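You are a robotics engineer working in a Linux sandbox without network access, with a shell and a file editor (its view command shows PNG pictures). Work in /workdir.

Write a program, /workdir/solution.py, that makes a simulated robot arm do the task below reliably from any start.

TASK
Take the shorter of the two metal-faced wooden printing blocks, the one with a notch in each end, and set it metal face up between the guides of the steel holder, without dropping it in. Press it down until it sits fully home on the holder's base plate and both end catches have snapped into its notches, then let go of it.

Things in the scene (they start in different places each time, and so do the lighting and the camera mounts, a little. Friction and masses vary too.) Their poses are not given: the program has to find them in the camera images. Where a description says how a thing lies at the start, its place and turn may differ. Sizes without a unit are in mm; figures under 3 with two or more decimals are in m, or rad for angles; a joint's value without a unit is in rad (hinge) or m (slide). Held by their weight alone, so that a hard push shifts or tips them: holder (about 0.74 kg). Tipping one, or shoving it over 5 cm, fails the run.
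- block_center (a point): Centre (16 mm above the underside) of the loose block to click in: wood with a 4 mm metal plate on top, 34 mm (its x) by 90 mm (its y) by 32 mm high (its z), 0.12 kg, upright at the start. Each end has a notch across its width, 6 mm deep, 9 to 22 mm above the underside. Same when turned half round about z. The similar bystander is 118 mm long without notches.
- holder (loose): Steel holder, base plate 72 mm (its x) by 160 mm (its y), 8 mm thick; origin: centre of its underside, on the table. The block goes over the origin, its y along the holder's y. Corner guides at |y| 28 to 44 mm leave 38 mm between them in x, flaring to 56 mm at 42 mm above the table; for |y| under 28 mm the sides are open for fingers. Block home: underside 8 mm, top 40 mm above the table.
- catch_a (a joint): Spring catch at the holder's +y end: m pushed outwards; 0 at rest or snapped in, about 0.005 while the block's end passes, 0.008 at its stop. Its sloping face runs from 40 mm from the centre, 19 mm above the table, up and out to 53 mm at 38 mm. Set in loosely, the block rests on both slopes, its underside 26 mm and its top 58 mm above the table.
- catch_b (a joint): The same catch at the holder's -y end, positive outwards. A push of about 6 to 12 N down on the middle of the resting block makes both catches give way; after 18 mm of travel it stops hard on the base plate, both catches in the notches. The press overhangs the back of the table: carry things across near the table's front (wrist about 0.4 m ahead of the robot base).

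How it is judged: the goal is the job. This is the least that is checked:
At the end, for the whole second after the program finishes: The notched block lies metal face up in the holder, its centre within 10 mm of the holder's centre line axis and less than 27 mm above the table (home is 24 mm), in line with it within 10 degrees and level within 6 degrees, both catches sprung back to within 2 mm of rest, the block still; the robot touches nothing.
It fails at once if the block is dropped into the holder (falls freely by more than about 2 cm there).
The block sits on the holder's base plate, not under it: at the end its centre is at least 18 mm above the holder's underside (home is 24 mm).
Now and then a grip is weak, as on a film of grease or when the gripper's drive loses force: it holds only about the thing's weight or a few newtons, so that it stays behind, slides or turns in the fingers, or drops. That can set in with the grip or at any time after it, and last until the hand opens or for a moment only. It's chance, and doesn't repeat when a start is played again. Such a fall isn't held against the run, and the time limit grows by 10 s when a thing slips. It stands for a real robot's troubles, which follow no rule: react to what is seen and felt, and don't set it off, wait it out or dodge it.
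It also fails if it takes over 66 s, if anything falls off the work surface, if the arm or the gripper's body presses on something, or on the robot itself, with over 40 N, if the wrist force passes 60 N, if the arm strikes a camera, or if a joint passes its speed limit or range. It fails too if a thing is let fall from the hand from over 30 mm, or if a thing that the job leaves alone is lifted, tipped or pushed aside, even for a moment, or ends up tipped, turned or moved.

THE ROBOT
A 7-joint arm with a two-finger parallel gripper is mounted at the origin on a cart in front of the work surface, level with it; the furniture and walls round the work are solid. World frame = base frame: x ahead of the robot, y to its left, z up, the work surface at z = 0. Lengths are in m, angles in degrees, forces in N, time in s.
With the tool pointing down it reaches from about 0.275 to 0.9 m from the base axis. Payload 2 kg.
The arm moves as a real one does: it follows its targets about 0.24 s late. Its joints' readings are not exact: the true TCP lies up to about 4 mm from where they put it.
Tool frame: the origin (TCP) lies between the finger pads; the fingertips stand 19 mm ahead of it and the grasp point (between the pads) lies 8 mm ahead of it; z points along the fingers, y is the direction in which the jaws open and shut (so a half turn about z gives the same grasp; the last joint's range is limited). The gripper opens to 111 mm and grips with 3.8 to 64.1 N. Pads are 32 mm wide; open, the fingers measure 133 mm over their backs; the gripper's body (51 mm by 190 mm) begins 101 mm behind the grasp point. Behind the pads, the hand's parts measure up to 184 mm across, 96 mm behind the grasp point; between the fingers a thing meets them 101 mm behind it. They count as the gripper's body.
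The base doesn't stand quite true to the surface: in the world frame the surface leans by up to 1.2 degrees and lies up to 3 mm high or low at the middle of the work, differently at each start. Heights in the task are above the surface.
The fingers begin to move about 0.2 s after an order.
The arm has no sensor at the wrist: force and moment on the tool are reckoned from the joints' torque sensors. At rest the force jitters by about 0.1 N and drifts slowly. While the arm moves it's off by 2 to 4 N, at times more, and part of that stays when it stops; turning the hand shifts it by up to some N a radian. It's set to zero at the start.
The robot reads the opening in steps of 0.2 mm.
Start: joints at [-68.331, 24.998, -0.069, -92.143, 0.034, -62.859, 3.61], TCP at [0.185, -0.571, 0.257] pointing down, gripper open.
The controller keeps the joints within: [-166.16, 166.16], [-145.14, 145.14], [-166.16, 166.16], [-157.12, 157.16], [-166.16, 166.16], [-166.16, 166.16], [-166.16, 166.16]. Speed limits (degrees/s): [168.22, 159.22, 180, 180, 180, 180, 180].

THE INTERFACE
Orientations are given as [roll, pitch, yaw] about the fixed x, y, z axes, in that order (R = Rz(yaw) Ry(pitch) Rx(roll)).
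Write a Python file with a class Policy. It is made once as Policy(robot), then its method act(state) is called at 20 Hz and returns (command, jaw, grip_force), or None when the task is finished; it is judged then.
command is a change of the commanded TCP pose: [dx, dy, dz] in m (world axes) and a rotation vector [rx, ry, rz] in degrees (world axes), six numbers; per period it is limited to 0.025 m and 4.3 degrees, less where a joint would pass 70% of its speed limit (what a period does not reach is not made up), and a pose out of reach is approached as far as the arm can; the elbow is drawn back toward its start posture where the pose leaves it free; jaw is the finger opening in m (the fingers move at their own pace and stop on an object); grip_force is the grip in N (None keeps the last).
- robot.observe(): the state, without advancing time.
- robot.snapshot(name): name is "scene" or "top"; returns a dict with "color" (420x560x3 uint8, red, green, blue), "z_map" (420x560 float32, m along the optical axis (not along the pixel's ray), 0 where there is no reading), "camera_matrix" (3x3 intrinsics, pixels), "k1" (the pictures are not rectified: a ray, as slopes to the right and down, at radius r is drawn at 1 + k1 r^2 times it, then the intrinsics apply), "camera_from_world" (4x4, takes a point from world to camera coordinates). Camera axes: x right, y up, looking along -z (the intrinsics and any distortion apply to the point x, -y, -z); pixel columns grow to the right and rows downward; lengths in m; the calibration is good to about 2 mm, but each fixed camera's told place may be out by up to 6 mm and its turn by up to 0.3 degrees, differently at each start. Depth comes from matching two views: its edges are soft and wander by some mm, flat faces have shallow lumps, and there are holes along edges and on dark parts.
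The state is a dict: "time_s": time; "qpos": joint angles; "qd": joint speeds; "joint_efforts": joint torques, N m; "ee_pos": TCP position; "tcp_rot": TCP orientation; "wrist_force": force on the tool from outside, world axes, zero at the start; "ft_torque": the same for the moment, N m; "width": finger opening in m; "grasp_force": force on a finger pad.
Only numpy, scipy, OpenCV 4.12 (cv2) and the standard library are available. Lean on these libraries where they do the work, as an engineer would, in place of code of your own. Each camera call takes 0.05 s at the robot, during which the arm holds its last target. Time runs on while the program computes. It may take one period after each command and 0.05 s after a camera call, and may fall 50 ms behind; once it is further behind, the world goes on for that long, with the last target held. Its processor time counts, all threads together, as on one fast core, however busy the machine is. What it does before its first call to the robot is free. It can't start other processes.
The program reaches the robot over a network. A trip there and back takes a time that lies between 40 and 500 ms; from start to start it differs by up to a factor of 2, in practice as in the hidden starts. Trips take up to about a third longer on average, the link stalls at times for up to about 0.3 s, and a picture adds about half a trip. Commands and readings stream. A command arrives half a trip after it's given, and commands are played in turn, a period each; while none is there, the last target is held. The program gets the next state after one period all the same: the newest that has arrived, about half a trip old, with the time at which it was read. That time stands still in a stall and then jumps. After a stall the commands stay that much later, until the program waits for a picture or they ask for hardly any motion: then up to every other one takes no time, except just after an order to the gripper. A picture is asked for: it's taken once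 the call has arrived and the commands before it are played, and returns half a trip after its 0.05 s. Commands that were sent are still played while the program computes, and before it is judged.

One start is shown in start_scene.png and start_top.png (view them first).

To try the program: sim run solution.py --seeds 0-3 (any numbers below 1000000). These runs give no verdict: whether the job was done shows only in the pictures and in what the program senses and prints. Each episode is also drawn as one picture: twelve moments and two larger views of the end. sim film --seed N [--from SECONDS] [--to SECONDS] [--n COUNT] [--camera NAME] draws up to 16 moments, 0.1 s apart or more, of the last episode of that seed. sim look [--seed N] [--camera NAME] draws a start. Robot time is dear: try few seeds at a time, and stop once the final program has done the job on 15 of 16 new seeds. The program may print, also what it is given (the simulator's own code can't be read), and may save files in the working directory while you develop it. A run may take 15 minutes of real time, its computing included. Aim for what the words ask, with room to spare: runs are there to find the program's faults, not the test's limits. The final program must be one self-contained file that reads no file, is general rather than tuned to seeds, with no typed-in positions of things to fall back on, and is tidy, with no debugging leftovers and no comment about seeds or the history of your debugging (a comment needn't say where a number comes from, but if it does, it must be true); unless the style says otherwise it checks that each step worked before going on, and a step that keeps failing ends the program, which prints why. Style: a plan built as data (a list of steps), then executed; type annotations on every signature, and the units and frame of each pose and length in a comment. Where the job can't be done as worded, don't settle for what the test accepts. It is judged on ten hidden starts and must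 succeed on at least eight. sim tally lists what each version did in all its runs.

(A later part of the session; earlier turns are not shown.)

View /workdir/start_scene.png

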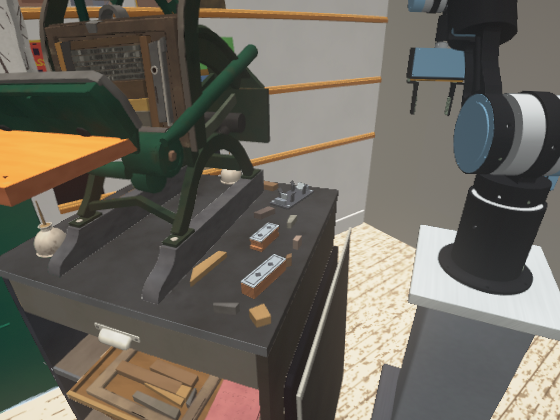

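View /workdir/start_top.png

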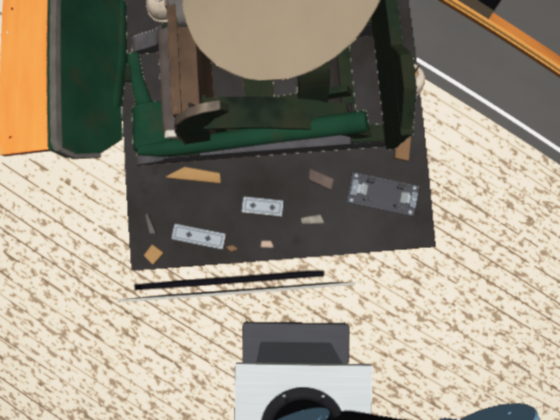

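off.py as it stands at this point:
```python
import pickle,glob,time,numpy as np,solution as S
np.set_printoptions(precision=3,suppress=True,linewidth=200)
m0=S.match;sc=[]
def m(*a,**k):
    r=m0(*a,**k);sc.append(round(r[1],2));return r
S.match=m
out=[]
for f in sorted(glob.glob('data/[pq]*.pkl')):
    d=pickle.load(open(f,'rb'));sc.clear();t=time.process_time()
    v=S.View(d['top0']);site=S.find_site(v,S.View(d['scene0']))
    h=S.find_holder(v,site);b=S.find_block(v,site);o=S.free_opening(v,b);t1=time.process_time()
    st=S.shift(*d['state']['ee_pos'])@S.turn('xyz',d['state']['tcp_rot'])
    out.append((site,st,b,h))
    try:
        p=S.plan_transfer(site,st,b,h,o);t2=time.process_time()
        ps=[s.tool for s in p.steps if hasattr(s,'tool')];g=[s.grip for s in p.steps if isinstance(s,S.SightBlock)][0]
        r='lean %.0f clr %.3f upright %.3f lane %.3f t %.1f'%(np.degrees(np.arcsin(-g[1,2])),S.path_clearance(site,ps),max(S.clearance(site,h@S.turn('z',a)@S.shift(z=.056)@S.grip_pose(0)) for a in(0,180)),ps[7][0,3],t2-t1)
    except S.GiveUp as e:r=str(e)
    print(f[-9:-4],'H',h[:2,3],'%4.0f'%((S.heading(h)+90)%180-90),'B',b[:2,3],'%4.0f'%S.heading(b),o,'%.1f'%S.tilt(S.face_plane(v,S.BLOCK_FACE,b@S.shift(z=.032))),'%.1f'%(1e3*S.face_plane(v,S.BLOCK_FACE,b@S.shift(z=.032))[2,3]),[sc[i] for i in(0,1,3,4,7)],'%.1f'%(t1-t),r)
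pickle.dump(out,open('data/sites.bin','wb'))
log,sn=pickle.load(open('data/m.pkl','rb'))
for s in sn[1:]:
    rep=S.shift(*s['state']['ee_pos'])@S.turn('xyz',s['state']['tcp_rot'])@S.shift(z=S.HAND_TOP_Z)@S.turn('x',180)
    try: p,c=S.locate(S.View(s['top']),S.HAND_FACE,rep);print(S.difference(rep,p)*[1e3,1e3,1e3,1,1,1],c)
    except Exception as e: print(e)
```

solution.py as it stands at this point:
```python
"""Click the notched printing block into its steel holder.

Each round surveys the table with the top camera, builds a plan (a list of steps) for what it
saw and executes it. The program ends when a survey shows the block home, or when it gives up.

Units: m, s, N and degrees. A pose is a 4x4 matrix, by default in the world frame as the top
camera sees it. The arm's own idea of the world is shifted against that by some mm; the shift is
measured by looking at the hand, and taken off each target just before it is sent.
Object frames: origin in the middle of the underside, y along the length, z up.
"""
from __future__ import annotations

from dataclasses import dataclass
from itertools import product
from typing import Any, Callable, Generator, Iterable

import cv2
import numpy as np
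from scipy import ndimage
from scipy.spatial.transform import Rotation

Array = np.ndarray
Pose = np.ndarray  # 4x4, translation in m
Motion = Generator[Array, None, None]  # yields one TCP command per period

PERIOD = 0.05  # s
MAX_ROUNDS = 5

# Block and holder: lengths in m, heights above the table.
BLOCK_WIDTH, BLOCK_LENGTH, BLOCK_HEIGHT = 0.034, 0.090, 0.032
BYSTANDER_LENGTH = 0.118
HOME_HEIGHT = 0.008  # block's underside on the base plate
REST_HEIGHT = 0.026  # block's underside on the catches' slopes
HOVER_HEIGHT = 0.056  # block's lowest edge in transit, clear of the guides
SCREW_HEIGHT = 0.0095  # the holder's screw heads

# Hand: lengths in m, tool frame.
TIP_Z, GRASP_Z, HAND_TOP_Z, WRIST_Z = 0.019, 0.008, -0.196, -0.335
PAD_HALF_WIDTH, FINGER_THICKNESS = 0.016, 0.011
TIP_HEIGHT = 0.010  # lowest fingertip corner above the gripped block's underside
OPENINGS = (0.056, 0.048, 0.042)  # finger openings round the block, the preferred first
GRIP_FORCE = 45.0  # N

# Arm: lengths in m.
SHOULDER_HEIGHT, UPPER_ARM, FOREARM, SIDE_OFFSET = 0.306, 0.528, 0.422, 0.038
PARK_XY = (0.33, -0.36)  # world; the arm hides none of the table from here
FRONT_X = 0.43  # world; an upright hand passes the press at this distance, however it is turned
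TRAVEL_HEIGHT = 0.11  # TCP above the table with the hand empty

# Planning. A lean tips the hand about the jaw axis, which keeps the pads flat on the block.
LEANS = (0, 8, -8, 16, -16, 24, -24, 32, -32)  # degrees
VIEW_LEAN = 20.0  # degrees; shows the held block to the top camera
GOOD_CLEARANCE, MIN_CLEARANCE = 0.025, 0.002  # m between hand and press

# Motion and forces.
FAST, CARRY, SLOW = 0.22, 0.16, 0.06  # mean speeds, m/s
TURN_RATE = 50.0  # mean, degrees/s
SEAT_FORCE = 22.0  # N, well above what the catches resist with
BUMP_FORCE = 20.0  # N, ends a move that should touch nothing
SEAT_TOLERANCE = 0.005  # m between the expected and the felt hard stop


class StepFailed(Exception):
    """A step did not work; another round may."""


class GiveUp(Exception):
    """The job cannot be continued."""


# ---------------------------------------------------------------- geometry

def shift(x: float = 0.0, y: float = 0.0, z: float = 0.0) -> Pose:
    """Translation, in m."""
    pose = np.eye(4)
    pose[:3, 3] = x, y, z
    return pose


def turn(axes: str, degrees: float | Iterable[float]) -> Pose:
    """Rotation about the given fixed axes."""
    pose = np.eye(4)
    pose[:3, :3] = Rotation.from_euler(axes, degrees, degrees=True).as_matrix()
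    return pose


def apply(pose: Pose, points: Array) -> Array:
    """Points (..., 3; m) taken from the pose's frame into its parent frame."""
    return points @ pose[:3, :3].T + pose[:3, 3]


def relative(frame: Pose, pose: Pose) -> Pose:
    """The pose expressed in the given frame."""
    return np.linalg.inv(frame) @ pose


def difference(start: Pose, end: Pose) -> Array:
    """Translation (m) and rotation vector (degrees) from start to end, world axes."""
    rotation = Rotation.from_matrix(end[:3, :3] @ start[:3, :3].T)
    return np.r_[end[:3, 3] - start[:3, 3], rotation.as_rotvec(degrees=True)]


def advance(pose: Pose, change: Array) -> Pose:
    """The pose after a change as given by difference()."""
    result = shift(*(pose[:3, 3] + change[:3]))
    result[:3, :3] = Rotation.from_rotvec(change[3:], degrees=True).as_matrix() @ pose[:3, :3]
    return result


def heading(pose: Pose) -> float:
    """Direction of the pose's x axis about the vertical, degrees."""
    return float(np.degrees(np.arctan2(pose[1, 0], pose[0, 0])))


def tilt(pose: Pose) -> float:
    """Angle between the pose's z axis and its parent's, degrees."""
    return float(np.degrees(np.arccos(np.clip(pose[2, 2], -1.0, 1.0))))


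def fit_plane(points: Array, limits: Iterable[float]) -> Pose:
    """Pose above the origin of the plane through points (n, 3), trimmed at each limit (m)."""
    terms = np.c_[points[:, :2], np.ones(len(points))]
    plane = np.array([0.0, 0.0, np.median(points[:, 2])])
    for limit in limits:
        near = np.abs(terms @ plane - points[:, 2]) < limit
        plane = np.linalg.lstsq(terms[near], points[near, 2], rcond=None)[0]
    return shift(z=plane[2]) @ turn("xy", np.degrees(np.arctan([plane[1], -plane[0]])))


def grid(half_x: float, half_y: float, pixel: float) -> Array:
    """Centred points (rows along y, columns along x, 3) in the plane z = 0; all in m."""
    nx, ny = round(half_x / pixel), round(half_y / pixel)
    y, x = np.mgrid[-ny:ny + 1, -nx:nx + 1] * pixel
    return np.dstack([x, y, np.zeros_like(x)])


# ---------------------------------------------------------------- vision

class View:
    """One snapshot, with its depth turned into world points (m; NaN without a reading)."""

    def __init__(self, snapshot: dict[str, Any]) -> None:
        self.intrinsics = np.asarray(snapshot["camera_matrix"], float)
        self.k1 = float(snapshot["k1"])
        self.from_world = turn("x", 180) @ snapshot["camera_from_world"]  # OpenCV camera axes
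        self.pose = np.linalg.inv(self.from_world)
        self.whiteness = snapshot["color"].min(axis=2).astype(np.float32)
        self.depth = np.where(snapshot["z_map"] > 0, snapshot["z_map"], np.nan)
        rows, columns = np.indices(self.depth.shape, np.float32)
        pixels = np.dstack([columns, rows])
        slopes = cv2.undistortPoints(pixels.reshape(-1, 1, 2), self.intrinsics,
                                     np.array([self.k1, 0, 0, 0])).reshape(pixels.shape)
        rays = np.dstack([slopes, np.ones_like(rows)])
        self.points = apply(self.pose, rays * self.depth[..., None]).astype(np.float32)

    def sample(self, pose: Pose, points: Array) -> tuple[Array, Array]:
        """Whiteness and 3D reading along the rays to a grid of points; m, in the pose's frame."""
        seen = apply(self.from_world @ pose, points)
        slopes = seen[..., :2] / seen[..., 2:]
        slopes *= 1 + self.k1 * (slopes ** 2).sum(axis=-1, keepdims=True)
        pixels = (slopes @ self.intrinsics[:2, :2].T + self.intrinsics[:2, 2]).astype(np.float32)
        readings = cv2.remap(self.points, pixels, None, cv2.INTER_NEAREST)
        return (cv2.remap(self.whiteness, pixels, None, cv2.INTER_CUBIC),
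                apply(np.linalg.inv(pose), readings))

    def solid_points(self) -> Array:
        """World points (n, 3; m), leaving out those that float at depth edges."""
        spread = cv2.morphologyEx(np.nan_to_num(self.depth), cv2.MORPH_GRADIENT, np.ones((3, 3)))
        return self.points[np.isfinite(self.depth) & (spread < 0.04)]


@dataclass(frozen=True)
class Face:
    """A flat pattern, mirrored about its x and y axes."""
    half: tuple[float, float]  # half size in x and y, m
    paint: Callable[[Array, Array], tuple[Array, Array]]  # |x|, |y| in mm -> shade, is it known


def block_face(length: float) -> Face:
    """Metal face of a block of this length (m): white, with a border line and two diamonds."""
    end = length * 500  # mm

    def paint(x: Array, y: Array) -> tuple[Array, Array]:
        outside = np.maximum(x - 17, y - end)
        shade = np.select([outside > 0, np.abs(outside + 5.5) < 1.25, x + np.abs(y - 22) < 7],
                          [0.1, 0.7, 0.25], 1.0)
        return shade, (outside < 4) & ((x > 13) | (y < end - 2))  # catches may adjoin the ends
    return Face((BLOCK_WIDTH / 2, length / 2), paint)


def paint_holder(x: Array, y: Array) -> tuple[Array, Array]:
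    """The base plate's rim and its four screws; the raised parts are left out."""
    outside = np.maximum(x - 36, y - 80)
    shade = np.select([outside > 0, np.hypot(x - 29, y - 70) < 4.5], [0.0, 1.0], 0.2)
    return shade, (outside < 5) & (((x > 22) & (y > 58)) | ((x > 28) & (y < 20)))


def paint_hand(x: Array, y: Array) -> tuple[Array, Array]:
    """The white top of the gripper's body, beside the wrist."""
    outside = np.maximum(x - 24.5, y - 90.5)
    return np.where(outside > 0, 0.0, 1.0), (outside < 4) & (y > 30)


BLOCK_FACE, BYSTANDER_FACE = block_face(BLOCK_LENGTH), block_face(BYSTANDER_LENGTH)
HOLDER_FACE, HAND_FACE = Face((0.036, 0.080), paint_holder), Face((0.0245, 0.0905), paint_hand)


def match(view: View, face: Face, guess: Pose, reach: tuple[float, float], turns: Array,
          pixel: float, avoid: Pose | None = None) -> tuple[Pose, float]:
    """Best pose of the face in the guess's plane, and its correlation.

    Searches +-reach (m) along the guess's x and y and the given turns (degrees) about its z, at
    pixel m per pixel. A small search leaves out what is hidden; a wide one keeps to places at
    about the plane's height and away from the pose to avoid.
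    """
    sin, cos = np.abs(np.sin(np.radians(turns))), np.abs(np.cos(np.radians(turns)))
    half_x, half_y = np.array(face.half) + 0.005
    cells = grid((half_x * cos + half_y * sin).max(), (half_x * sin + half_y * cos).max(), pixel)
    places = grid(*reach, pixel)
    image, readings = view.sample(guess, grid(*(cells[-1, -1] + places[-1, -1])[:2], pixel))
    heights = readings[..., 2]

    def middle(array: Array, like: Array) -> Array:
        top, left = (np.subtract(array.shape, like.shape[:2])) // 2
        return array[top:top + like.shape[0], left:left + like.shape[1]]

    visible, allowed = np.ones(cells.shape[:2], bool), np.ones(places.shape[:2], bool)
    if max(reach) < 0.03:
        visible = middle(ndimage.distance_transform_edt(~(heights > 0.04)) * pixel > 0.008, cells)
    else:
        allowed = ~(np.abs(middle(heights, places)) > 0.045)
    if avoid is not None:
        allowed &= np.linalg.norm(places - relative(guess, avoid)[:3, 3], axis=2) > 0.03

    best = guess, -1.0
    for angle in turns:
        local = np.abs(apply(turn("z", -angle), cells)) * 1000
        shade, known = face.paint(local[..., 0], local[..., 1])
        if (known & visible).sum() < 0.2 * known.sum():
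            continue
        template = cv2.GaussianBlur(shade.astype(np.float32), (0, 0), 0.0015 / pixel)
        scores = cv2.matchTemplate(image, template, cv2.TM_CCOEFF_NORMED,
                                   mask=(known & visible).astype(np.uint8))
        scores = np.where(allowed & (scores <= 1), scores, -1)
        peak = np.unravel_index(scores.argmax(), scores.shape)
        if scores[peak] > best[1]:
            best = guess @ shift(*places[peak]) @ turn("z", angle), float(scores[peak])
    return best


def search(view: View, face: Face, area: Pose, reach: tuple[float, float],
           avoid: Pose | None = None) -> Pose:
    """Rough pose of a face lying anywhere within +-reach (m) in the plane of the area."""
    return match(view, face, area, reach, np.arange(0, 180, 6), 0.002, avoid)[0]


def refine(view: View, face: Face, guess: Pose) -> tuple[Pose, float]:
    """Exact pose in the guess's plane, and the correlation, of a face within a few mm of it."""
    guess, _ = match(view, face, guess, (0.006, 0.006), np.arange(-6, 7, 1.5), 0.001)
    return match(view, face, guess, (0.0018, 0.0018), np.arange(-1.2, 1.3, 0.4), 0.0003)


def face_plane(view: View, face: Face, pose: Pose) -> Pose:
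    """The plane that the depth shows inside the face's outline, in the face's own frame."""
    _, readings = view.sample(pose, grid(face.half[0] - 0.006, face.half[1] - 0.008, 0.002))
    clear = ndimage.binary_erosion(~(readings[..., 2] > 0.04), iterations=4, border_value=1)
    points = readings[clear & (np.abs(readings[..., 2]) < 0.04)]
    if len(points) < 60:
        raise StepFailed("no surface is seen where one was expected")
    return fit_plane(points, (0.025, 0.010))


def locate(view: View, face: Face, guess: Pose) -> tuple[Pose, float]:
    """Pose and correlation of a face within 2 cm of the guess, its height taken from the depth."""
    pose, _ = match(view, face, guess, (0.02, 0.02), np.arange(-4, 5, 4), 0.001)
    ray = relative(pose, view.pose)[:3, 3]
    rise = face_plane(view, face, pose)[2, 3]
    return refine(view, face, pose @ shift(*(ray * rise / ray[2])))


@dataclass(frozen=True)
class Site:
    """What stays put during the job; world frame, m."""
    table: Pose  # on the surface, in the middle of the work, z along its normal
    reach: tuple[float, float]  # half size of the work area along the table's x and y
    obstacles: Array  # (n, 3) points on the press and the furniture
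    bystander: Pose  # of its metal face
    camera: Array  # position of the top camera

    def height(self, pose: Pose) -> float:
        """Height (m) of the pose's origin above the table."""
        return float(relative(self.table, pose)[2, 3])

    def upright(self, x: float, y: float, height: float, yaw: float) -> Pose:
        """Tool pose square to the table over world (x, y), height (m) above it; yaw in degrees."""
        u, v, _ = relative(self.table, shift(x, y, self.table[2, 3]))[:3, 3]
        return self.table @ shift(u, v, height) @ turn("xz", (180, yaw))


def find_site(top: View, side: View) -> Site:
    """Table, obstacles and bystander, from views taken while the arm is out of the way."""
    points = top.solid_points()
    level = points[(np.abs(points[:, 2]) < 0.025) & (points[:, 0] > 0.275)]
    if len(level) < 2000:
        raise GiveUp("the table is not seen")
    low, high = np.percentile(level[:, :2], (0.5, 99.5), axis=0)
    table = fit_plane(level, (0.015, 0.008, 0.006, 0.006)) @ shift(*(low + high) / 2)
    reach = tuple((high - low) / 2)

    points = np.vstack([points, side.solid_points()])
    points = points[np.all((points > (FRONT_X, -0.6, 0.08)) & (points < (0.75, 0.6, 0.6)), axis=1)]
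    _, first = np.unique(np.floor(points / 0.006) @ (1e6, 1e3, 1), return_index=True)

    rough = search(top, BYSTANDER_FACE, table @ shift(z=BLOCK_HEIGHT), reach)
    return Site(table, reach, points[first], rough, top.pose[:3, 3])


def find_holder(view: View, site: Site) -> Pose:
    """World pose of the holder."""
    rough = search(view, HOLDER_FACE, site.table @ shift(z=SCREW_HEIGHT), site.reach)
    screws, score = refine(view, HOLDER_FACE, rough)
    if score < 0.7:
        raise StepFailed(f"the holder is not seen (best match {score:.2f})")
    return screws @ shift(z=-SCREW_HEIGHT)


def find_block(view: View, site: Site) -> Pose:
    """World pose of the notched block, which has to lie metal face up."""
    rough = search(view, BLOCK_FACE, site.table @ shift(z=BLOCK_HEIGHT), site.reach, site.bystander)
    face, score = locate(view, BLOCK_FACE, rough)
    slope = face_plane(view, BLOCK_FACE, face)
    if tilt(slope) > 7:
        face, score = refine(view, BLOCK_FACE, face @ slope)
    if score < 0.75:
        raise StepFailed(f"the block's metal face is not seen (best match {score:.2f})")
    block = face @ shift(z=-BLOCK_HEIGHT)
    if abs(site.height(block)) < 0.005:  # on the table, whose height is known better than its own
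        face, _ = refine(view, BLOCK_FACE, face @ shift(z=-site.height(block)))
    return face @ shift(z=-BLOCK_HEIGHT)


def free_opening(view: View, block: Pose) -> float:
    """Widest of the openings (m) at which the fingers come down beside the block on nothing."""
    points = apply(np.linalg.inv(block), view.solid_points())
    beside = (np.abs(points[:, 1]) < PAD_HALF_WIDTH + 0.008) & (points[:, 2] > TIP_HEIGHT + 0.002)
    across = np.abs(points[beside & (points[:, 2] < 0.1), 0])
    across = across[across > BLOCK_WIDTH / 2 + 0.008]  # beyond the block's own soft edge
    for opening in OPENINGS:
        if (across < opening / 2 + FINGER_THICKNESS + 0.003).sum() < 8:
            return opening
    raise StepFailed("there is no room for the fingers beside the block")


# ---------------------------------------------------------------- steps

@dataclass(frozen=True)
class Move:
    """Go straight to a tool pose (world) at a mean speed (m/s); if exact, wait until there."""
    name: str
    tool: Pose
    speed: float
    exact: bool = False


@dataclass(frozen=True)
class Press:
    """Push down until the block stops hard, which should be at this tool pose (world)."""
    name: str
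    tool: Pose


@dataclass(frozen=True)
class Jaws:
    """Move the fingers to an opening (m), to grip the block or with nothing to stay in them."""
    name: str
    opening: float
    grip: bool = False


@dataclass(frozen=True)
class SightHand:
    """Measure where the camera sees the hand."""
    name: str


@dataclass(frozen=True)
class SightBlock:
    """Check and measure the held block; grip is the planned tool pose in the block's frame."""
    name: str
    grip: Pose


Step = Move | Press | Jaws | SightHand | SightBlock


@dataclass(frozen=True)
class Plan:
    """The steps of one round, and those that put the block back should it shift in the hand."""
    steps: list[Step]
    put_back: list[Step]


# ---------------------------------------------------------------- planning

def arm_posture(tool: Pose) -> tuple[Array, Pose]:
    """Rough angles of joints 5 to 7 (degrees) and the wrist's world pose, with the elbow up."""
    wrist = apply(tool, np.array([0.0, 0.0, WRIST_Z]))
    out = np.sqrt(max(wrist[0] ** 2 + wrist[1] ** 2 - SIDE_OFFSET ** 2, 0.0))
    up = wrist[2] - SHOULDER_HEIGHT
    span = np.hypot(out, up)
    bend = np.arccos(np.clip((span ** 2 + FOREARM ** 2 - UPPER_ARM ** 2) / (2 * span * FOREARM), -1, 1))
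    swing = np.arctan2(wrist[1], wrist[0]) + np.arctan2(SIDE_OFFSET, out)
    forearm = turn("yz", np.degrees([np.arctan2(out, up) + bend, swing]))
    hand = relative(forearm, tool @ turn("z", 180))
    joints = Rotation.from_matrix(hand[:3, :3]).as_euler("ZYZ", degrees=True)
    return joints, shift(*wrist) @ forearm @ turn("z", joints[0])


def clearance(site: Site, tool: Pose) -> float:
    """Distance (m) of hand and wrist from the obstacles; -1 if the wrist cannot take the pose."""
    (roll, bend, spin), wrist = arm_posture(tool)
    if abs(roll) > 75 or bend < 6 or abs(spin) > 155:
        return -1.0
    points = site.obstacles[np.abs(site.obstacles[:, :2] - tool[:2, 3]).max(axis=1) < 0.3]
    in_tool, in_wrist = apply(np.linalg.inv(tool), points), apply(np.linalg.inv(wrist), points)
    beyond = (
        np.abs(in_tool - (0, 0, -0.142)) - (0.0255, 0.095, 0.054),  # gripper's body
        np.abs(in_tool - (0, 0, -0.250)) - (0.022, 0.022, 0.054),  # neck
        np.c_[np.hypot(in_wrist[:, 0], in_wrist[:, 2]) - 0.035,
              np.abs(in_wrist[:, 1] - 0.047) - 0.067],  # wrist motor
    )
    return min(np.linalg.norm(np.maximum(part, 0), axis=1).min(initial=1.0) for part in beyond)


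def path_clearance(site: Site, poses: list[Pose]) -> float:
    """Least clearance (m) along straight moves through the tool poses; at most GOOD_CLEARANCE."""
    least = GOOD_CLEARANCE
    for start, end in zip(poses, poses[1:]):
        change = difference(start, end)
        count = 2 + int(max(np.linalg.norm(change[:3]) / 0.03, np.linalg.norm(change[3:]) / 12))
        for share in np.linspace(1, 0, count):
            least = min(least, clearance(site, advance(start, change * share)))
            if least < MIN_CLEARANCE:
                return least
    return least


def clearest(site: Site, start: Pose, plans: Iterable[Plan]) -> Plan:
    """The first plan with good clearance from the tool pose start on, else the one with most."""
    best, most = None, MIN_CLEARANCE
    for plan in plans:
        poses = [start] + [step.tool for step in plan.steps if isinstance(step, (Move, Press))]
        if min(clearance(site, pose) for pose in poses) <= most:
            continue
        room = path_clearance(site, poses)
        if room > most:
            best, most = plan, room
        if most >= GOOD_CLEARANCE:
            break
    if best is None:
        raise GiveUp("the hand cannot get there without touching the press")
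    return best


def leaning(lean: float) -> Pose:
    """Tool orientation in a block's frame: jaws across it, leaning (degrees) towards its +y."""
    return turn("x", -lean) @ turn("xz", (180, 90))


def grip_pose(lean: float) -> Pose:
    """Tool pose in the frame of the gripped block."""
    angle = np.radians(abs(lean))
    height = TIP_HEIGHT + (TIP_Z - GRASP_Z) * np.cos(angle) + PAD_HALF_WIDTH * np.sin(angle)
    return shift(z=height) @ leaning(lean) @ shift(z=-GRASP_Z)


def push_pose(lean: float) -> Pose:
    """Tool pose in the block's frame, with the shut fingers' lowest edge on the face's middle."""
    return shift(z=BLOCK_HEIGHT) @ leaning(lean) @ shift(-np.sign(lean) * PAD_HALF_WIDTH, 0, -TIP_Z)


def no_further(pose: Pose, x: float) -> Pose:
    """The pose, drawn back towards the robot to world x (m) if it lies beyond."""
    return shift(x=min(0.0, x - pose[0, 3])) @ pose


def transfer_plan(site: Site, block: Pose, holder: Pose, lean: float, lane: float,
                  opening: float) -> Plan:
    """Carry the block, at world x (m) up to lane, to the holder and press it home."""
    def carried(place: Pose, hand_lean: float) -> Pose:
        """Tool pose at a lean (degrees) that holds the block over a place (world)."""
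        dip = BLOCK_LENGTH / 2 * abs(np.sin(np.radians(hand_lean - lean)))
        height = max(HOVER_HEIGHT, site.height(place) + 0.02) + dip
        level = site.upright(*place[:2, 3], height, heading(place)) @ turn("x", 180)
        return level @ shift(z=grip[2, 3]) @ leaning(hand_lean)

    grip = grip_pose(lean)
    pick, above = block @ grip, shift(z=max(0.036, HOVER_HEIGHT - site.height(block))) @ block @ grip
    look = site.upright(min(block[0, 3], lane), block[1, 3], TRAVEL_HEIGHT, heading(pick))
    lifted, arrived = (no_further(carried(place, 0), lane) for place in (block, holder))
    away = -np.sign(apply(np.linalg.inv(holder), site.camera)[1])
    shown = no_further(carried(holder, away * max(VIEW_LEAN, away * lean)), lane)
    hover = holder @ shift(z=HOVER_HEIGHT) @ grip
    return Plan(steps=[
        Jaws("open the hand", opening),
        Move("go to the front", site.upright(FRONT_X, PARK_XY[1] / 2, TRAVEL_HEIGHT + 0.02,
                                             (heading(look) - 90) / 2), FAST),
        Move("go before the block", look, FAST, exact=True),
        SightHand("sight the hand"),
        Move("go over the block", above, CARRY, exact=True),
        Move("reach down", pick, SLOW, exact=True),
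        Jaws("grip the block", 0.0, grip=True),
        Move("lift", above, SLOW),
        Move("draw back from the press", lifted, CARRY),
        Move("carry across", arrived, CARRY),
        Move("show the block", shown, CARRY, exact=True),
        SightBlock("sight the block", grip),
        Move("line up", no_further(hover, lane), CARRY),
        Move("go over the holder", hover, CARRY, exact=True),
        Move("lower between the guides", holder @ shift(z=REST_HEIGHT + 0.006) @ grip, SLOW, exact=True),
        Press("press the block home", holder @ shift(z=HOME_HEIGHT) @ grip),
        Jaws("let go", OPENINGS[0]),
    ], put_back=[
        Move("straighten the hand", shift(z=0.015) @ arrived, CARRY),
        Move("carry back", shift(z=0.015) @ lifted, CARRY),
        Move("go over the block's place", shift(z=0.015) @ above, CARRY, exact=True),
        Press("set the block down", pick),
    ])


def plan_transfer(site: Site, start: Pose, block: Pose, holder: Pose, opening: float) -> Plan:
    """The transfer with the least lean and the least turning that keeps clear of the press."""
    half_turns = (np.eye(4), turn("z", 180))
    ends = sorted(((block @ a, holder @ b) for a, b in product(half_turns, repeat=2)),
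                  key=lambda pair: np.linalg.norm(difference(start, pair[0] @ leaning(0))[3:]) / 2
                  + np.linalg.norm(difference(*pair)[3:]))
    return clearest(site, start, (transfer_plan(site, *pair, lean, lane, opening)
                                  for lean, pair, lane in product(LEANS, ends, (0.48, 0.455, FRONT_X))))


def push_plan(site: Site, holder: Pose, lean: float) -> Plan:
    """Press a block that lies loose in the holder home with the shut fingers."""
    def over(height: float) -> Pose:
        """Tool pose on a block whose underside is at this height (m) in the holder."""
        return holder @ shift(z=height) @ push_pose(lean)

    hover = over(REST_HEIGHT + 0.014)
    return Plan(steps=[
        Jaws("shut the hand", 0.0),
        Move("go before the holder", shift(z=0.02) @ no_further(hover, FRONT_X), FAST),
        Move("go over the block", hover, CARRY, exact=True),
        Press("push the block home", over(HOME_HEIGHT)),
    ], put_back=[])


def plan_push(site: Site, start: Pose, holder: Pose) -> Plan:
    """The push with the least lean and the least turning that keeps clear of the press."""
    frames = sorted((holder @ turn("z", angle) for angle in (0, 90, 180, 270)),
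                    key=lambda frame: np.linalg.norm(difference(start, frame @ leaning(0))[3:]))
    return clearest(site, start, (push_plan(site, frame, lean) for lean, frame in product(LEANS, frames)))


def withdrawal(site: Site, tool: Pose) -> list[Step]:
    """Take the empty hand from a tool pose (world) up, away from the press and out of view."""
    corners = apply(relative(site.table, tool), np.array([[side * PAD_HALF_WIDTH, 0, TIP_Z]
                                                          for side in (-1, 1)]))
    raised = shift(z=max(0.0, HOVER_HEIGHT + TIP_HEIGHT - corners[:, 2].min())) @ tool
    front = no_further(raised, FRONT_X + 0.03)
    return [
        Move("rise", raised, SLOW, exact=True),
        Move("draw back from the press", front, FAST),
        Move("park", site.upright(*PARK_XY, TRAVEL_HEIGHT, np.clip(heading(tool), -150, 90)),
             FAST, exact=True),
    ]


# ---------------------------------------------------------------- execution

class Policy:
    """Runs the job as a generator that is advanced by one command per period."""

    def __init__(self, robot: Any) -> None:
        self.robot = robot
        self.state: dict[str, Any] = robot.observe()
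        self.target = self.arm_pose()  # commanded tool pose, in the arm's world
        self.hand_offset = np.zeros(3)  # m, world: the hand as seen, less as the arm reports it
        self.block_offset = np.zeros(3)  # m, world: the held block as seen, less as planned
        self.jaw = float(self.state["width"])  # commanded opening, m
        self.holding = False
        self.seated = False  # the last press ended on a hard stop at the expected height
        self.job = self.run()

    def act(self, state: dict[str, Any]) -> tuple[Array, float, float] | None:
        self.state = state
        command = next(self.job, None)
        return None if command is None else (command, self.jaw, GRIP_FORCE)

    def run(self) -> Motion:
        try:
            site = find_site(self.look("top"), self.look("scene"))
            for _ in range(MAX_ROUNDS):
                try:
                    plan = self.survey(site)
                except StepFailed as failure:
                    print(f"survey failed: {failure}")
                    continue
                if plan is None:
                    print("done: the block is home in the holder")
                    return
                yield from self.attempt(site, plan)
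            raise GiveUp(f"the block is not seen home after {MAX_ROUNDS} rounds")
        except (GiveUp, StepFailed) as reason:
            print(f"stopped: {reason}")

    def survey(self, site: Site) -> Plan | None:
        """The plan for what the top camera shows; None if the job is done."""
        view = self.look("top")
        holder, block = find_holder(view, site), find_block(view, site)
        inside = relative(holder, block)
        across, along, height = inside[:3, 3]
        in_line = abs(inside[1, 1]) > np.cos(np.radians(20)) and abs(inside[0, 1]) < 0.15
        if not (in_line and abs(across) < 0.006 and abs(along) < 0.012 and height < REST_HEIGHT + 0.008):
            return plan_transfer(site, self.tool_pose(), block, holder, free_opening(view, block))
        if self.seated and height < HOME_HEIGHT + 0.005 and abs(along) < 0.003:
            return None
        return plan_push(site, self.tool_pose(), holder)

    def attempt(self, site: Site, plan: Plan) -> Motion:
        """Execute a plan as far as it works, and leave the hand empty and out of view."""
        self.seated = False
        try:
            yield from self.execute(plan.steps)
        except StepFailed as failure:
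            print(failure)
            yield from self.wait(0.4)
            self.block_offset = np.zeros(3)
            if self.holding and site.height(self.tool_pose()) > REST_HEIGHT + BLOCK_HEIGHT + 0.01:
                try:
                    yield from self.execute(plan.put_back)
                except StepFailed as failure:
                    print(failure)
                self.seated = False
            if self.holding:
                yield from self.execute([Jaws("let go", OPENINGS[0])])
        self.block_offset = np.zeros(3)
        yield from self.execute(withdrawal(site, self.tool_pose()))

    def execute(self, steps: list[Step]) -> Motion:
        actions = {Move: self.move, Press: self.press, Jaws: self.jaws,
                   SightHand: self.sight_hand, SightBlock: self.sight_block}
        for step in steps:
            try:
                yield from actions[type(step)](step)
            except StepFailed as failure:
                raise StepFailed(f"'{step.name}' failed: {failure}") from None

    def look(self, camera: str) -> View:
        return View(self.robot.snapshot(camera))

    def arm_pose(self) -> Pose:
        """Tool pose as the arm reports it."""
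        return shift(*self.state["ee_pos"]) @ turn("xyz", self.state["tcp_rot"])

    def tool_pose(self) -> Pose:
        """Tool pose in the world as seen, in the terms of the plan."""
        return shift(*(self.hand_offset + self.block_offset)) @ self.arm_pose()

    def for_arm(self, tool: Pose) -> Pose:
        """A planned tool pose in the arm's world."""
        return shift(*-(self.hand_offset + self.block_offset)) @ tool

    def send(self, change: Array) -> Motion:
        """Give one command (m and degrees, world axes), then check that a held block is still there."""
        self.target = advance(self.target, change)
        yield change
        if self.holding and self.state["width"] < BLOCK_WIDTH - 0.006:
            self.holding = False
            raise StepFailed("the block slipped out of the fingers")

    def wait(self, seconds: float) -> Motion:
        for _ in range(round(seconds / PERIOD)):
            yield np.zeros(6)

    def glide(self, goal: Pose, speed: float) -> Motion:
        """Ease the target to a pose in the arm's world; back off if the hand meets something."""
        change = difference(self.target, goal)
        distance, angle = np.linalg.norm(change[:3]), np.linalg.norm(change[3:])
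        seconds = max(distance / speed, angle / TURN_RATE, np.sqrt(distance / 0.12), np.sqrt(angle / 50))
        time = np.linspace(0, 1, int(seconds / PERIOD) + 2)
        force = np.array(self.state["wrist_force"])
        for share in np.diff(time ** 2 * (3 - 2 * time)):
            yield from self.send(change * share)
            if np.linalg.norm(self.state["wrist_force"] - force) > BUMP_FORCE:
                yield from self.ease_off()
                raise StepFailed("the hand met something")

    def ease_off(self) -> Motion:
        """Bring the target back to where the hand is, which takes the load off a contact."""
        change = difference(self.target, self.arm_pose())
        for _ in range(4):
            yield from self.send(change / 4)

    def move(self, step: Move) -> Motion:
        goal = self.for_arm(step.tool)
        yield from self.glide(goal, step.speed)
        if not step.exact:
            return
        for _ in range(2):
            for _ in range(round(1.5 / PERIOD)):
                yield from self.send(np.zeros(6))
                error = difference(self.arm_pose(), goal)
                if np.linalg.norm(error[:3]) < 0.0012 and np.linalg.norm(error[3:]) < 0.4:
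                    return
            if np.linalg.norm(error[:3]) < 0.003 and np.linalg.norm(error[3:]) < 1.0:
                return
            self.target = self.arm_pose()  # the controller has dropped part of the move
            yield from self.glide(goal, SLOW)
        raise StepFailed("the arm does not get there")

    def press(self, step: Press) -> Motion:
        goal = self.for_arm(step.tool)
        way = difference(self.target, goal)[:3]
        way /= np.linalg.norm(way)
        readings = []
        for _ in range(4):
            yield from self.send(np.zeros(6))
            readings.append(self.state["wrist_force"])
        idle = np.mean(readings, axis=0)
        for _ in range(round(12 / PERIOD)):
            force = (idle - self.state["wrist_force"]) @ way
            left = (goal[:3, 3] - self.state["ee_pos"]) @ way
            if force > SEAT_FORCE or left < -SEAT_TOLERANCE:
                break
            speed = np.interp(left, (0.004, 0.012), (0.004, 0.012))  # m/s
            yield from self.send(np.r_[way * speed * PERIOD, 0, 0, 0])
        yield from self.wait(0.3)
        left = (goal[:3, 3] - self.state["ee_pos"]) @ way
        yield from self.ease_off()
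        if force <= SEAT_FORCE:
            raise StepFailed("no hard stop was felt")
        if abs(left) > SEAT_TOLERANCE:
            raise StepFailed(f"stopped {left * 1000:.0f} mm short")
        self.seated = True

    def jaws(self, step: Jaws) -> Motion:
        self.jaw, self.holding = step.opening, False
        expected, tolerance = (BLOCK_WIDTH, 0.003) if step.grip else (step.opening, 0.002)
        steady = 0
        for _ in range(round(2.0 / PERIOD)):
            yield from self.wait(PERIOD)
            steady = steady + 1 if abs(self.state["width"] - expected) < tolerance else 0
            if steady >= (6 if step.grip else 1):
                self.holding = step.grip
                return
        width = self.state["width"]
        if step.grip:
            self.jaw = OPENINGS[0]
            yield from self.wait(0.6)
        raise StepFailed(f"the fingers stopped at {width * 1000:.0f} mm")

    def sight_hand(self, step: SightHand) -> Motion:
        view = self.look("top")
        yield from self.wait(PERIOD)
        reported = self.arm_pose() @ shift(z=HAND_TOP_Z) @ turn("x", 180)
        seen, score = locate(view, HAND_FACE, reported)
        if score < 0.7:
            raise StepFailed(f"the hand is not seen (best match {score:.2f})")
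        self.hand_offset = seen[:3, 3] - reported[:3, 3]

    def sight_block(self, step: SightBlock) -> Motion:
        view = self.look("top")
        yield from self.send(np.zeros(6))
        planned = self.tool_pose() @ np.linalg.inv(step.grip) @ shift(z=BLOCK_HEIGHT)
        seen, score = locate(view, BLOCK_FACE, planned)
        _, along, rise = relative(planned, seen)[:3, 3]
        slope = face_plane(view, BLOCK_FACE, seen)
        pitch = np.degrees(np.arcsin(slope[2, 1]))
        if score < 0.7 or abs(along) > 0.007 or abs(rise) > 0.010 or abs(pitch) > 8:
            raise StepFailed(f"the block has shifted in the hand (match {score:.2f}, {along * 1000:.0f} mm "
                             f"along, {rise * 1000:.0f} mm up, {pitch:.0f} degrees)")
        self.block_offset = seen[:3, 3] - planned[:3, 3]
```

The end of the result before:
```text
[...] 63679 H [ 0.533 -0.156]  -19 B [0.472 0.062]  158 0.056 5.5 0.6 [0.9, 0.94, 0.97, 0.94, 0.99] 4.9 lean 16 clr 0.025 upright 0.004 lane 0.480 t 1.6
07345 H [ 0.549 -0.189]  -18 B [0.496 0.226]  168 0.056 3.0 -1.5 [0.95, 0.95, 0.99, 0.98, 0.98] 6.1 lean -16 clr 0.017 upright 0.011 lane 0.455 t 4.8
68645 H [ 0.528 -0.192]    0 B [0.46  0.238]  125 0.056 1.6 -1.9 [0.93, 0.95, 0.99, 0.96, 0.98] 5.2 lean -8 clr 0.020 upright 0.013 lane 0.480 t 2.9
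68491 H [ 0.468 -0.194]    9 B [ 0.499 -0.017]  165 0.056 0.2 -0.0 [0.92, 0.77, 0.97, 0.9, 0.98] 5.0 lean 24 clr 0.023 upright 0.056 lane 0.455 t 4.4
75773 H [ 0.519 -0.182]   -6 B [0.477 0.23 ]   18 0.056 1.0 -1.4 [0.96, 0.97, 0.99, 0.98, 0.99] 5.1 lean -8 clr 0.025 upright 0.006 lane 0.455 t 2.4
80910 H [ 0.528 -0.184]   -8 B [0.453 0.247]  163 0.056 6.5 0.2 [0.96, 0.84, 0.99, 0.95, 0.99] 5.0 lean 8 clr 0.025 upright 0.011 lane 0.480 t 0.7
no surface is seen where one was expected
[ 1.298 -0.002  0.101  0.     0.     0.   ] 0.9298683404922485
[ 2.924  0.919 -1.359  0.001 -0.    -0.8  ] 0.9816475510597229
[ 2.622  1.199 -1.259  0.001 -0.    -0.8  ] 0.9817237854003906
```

```bash
cd /workdir; cat > prof.py <<'E'
import pickle,glob,time,numpy as np,solution as S,cProfile,pstats
d=pickle.load(open('data/q1799217822655098.pkl','rb'))
def go():
    v=S.View(d['top0']);site=S.find_site(v,S.View(d['scene0']));print(site.table,site.reach,site.obstacles.shape)
    h=S.find_holder(v,site);b=S.find_block(v,site);o=S.free_opening(v,b)
    st=S.shift(*d['state']['ee_pos'])@S.turn('xyz',d['state']['tcp_rot'])
    S.plan_transfer(site,st,b,h,o)
cProfile.run('go()','p.out');pstats.Stats('p.out').sort_stats('cumtime').print_stats(22)
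E
OMP_NUM_THREADS=1 OPENBLAS_NUM_THREADS=1 python3 prof.py | cut -c1-150
```

```text
[[ 9.99978506e-01  4.35544783e-05  6.55635353e-03  6.86119753e-01]
 [ 0.00000000e+00  9.99977935e-01 -6.64294825e-03 -7.50376550e-02]
 [-6.55649820e-03  6.64280547e-03  9.99956442e-01  1.45477488e-03]
 [ 0.00000000e+00  0.00000000e+00  0.00000000e+00  1.00000000e+00]] (np.float64(0.29670780524611484), np.float64(0.5094648316502571)) (12635, 3)
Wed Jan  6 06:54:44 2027    p.out

         593146 function calls (591766 primitive calls) in 10.150 seconds

   Ordered by: cumulative time
   List reduced from 319 to 22 due to restriction <22>

   ncalls  tottime  percall  cumtime  percall filename:lineno(function)
        1    0.000    0.000   10.152   10.152 {built-in method builtins.exec}
        1    0.000    0.000   10.152   10.152 <string>:1(<module>)
        1    0.001    0.001   10.152   10.152 /workdir/prof.py:3(go)
       10    0.101    0.010    5.333    0.533 /workdir/solution.py:208(match)
      141    4.741    0.034    4.741    0.034 {matchTemplate}
        1    0.000    0.000    4.637    4.637 /workdir/solution.py:531(plan_transfer)
        1    0.002    0.002    4.635    4.635 /workdir/solution.py:448(clearest)
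        3    0.003    0.001    4.555    1.518 /workdir/solution.py:251(search)
     1833    1.142    0.001    4.454    0.002 /workdir/solution.py:419(clearance)
2942/1590    0.010    0.000    3.560    0.002 {built-in method builtins.min}
     1456    0.005    0.000    3.330    0.002 /workdir/solution.py:453(<genexpr>)
        1    0.000    0.000    2.084    2.084 /workdir/solution.py:327(find_block)
        1    0.000    0.000    2.072    2.072 /workdir/solution.py:318(find_holder)
    20784    1.678    0.000    1.678    0.000 {method 'reduce' of 'numpy.ufunc' objects}
        1    0.015    0.015    1.241    1.241 /workdir/solution.py:300(find_site)
        8    0.006    0.001    1.186    0.148 /workdir/solution.py:435(path_clearance)
     1848    0.005    0.000    0.978    0.001 {method 'max' of 'numpy.ndarray' objects}
     7312    0.124    0.000    0.908    0.000 /workdir/solution.py:432(<genexpr>)
     1833    0.221    0.000    0.801    0.000 /workdir/solution.py:405(arm_posture)
        3    0.001    0.000    0.760    0.253 /workdir/solution.py:257(refine)
```

```bash
cd /workdir; python3 - <<'E'
s=open('solution.py').read()
def rep(a,b):
    global s
    assert s.count(a)==1,a
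    s=s.replace(a,b)
rep('''    points = top.solid_points()
    level = points[(np.abs(points[:, 2]) < 0.025) & (points[:, 0] > 0.275)]
    if len(level) < 2000:
        raise GiveUp("the table is not seen")
    low, high = np.percentile(level[:, :2], (0.5, 99.5), axis=0)
''','''    patches, _ = ndimage.label((np.abs(top.points[..., 2]) < 0.025) & (top.points[..., 0] > 0.275)
                               & (top.points[..., 0] < WORK_DEPTH))
    level = top.points[patches == 1 + np.bincount(patches.ravel(), minlength=2)[1:].argmax()]
    if len(level) < 2000:
        raise GiveUp("the table is not seen")
    low, high = np.percentile(level[:, :2], (0.5, 99.5), axis=0)
''')
rep('''    points = np.vstack([points, side.solid_points()])
    points = points[np.all((points > (FRONT_X, -0.6, 0.08)) & (points < (0.75, 0.6, 0.6)), axis=1)]
    _, first = np.unique(np.floor(points / 0.006) @ (1e6, 1e3, 1), return_index=True)
''','''    points = np.vstack([top.solid_points(), side.solid_points()])
    points = points[np.all((points > (FRONT_X, -0.6, 0.08)) & (points < (WORK_DEPTH, 0.6, 0.6)), axis=1)]
    _, first = np.unique(np.floor(points / 0.008) @ (1e6, 1e3, 1), return_index=True)
''')
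rep('TRAVEL_HEIGHT = 0.11','WORK_DEPTH = 0.70  # world x up to which the table is searched and obstacles are mapped\nTRAVEL_HEIGHT = 0.11')
rep("np.arange(0, 180, 6), 0.002, avoid","np.arange(0, 180, 5), 0.003, avoid")
rep("(0, 0), 0.0015 / pixel)","(0, 0), max(0.0015 / pixel, 0.8))")
rep('''    points = site.obstacles[np.abs(site.obstacles[:, :2] - tool[:2, 3]).max(axis=1) < 0.3]
    in_tool, in_wrist = apply(np.linalg.inv(tool), points), apply(np.linalg.inv(wrist), points)
    beyond = (
        np.abs(in_tool - (0, 0, -0.142)) - (0.0255, 0.095, 0.054),  # gripper's body
        np.abs(in_tool - (0, 0, -0.250)) - (0.022, 0.022, 0.054),  # neck
        np.c_[np.hypot(in_wrist[:, 0], in_wrist[:, 2]) - 0.035,
              np.abs(in_wrist[:, 1] - 0.047) - 0.067],  # wrist motor
    )
    return min(np.linalg.norm(np.maximum(part, 0), axis=1).min(initial=1.0) for part in beyond)
''','''    x, y, z = apply(np.linalg.inv(tool), site.obstacles).T
    u, v, w = apply(np.linalg.inv(wrist), site.obstacles).T
    beyond = (  # how far each point lies outside a part, along each of the part's axes
        (abs(x) - 0.0255, abs(y) - 0.095, abs(z + 0.142) - 0.054),  # gripper's body
        (abs(x) - 0.022, abs(y) - 0.022, abs(z + 0.250) - 0.054),  # neck
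        (np.sqrt(u * u + w * w) - 0.035, abs(v - 0.047) - 0.067),  # wrist motor
    )
    return min(np.linalg.norm(np.maximum(part, 0), axis=0).min(initial=1.0) for part in beyond)
''')
rep("if min(clearance(site, pose) for pose in poses) <= most:","if any(clearance(site, pose) <= most for pose in reversed(poses)):")
rep("GOOD_CLEARANCE, MIN_CLEARANCE = 0.025","GOOD_CLEARANCE, MIN_CLEARANCE = 0.018")
open('solution.py','w').write(s)
s=open('off.py').read()
s=s.replace("'%.1f'%S.tilt(S.face_plane(v,S.BLOCK_FACE,b@S.shift(z=.032)))","'%.1f'%(57.3*S.face_plane(v,S.BLOCK_FACE,b@S.shift(z=.032))[2,1]),'%.1f'%(57.3*S.face_plane(v,S.BLOCK_FACE,b@S.shift(z=.032))[2,0])")
open('off.py','w').write(s)
E
export OMP_NUM_THREADS=1 OPENBLAS_NUM_THREADS=1; python3 off.py; python3 prof.py | cut -c1-150 | head -32
```

```text
39987 H [ 0.488 -0.127]   20 B [0.498 0.135]   76 0.056 0.1 -0.7 -0.8 [0.9, 0.9, 0.97, 0.93, 0.98] 2.3 lean 0 clr 0.018 upright 0.041 lane 0.480 t 0.1
40086 H [ 0.466 -0.166]    4 B [0.537 0.097]   42 0.056 -2.0 -2.1 -1.5 [0.9, 0.92, 0.98, 0.92, 0.98] 2.1 lean 24 clr 0.018 upright 0.059 lane 0.464 t 1.8
40274 H [ 0.522 -0.154]  -19 B [0.489 0.215]  157 0.056 -1.9 4.6 -0.1 [0.96, 0.91, 0.99, 0.94, 0.98] 2.2 lean 8 clr 0.018 upright 0.009 lane 0.455 t 0.3
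40416 H [ 0.543 -0.173]  -23 B [0.447 0.135]   46 0.056 0.0 -4.5 0.0 [0.97, 0.78, 0.98, 0.9, 0.98] 2.1 lean 8 clr 0.018 upright 0.005 lane 0.480 t 0.2
46862 H [ 0.497 -0.168]  -10 B [0.496 0.07 ]   45 0.056 -0.6 -5.4 0.2 [0.91, 0.93, 0.99, 0.94, 0.98] 2.0 lean 0 clr 0.018 upright 0.026 lane 0.480 t 0.1
47155 H [ 0.523 -0.144]  -12 B [0.465 0.328]   74 0.056 -3.1 -0.8 0.0 [0.93, 0.83, 0.99, 0.95, 0.98] 2.0 lean -24 clr 0.018 upright 0.001 lane 0.480 t 0.7
47218 H [ 0.565 -0.194]   -5 B [0.478 0.034]    1 0.056 0.2 -1.5 -0.6 [0.94, 0.93, 0.99, 0.92, 0.98] 2.3 lean -16 clr 0.018 upright 0.011 lane 0.480 t 0.4
47660 H [ 0.499 -0.153]  -19 B [0.475 0.235]  161 0.056 1.6 -3.1 -0.4 [0.9, 0.95, 0.99, 0.95, 0.99] 2.2 lean 0 clr 0.018 upright 0.022 lane 0.480 t 0.1
51783 H [ 0.509 -0.153]   13 B [0.502 0.05 ]  129 0.056 -2.7 3.6 -3.3 [0.94, 0.81, 0.99, 0.91, 0.98] 2.2 lean -8 clr 0.018 upright 0.014 lane 0.480 t 0.6
90945 H [ 0.53  -0.198]   13 B [0.513 0.123]   57 0.056 -2.0 -6.1 -1.3 [0.91, 0.85, 0.99, 0.92, 0.98] 2.0 lean -16 clr 0.018 upright 0.000 lane 0.480 t 0.9
45322 H [ 0.523 -0.17 ]  -16 B [0.461 0.208]  116 0.056 -1.5 -2.3 -1.0 [0.95, 0.87, 0.97, 0.91, 0.98] 2.1 lean 8 clr 0.018 upright 0.015 lane 0.480 t 0.2
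82655 H [ 0.485 -0.171]  -21 B [0.435 0.053]  159 0.056 -1.0 2.3 -1.2 [0.94, 0.9, 0.99, 0.93, 0.98] 2.1 lean 0 clr 0.018 upright 0.041 lane 0.480 t 0.1
12753 H [ 0.499 -0.134]  -15 B [0.48  0.249]  157 0.056 5.0 0.3 -0.8 [0.87, 0.98, 0.99, 0.95, 0.98] 1.9 lean 8 clr 0.018 upright 0.023 lane 0.455 t 0.3
55098 H [ 0.569 -0.147]  -11 B [0.47  0.219]    7 0.056 -1.1 -3.5 -0.7 [0.95, 0.95, 0.99, 0.93, 0.98] 2.1 lean -24 clr 0.018 upright 0.000 lane 0.480 t 0.4
60279 H [ 0.498 -0.195]   17 B [0.47  0.011]   13 0.056 1.3 -5.0 -0.8 [0.97, 0.83, 0.99, 0.9, 0.98] 2.3 lean 0 clr 0.018 upright 0.032 lane 0.480 t 0.1
43672 H [ 0.535 -0.159]  -21 B [0.461 0.028]   15 0.056 -0.6 -4.6 0.1 [0.94, 0.9, 0.99, 0.95, 0.98] 2.2 lean 8 clr 0.018 upright 0.003 lane 0.480 t 0.2
22526 H [ 0.474 -0.128]   -7 B [0.447 0.215]   67 0.056 1.0 -4.8 -1.0 [0.92, 0.84, 0.99, 0.94, 0.98] 2.1 lean 0 clr 0.018 upright 0.051 lane 0.475 t 0.1
77035 H [ 0.527 -0.171]  -19 B [0.512 0.054]  145 0.056 0.5 -2.1 -1.0 [0.89, 0.95, 0.98, 0.97, 0.98] 2.1 lean 0 clr 0.018 upright 0.019 lane 0.480 t 0.1
86678 H [ 0.473 -0.16 ]   -6 B [0.456 0.02 ]  156 0.056 2.3 2.6 0.0 [0.9, 0.92, 0.98, 0.94, 0.98] 2.1 lean 0 clr 0.018 upright 0.046 lane 0.472 t 0.1
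71872 H [ 0.522 -0.142]  -20 B [0.517 0.041]  100 0.056 -0.2 -0.9 -0.1 [0.91, 0.96, 0.99, 0.96, 0.98] 2.1 lean -8 clr 0.018 upright 0.003 lane 0.480 t 0.5
17563 H [ 0.493 -0.183]    1 B [0.521 0.017]  136 0.056 1.1 -2.9 -0.8 [0.86, 0.86, 0.98, 0.97, 0.99] 2.2 lean 0 clr 0.018 upright 0.030 lane 0.480 t 0.1
34662 H [ 0.505 -0.178]    7 B [0.47  0.014]  129 0.056 3.1 -2.9 -1.6 [0.94, 0.85, 0.99, 0.93, 0.98] 1.8 lean 8 clr 0.018 upright 0.016 lane 0.480 t 0.2
63679 H [ 0.533 -0.156]  -19 B [0.472 0.062]  158 0.056 1.4 -5.2 0.7 [0.95, 0.92, 0.97, 0.92, 0.98] 2.3 lean 8 clr 0.018 upright 0.004 lane 0.480 t 0.2
07345 H [ 0.548 -0.189]  -18 B [0.496 0.226]  168 0.056 2.4 2.0 -1.5 [0.96, 0.86, 0.99, 0.88, 0.98] 2.0 lean -16 clr 0.017 upright 0.011 lane 0.455 t 0.8
68645 H [ 0.528 -0.192]    0 B [0.46  0.238]  125 0.056 1.1 -1.1 -1.8 [0.89, 0.94, 0.99, 0.95, 0.98] 2.1 lean 8 clr 0.018 upright 0.013 lane 0.480 t 0.2
68491 H [ 0.468 -0.194]   10 B [ 0.499 -0.017]  165 0.056 -0.0 -0.5 0.0 [0.95, 0.94, 0.97, 0.95, 0.98] 2.2 lean 24 clr 0.018 upright 0.057 lane 0.468 t 1.1
75773 H [ 0.519 -0.182]   -6 B [0.477 0.231]   18 0.056 -1.1 -0.7 -1.5 [0.94, 0.94, 0.99, 0.92, 0.99] 1.9 lean -8 clr 0.018 upright 0.007 lane 0.455 t 0.8
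80910 H [ 0.527 -0.184]   -8 B [0.453 0.247]  163 0.056 4.9 3.4 0.3 [0.93, 0.79, 0.99, 0.94, 0.99] 2.1 lean 8 clr 0.018 upright 0.011 lane 0.480 t 0.3
no surface is seen where one was expected
[ 1.298 -0.002  0.101  0.     0.     0.   ] 0.9298683404922485
[ 2.924  0.919 -1.359  0.001 -0.    -0.8  ] 0.9816475510597229
[ 2.622  1.199 -1.259  0.001 -0.    -0.8  ] 0.9817237854003906
[[ 9.99987810e-01  3.05665685e-05  4.93743818e-03  5.32756358e-01]
 [ 3.38813179e-21  9.99980838e-01 -6.19065630e-03  6.96014216e-02]
 [-4.93753280e-03  6.19058084e-03  9.99968648e-01  3.44724417e-03]
 [ 0.00000000e+00  0.00000000e+00  0.00000000e+00  1.00000000e+00]] (np.float64(0.14715285167098044), np.float64(0.3540964311361313)) (5833, 3)
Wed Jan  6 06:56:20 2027    p.out

         245747 function calls (245719 primitive calls) in 2.785 seconds

   Ordered by: cumulative time
   List reduced from 323 to 22 due to restriction <22>

   ncalls  tottime  percall  cumtime  percall filename:lineno(function)
        1    0.000    0.000    2.786    2.786 {built-in method builtins.exec}
        1    0.000    0.000    2.786    2.786 <string>:1(<module>)
        1    0.001    0.001    2.785    2.785 /workdir/prof.py:3(go)
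       10    0.065    0.007    1.883    0.188 /workdir/solution.py:209(match)
      159    1.483    0.009    1.483    0.009 {matchTemplate}
        3    0.000    0.000    1.166    0.389 /workdir/solution.py:252(search)
        1    0.000    0.000    0.744    0.744 /workdir/solution.py:320(find_holder)
        1    0.000    0.000    0.737    0.737 /workdir/solution.py:329(find_block)
        1    0.000    0.000    0.712    0.712 /workdir/solution.py:532(plan_transfer)
        1    0.002    0.002    0.709    0.709 /workdir/solution.py:449(clearest)
        3    0.001    0.000    0.701    0.234 /workdir/solution.py:258(refine)
      664    0.059    0.000    0.581    0.001 /workdir/solution.py:421(clearance)
        1    0.017    0.017    0.466    0.466 /workdir/solution.py:301(find_site)
        7    0.005    0.001    0.431    0.062 /workdir/solution.py:436(path_clearance)
     2251    0.252    0.000    0.252    0.000 /workdir/solution.py:88(apply)
      664    0.062    0.000    0.234    0.000 /workdir/solution.py:407(arm_posture)
       79    0.000    0.000    0.198    0.003 {built-in method builtins.any}
      296    0.001    0.000    0.198    0.001 /workdir/solution.py:454(<genexpr>)
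        1    0.000    0.000    0.189    0.189 /workdir/solution.py:274(locate)
     3473    0.089    0.000    0.128    0.000 /workdir/solution.py:81(turn)
```

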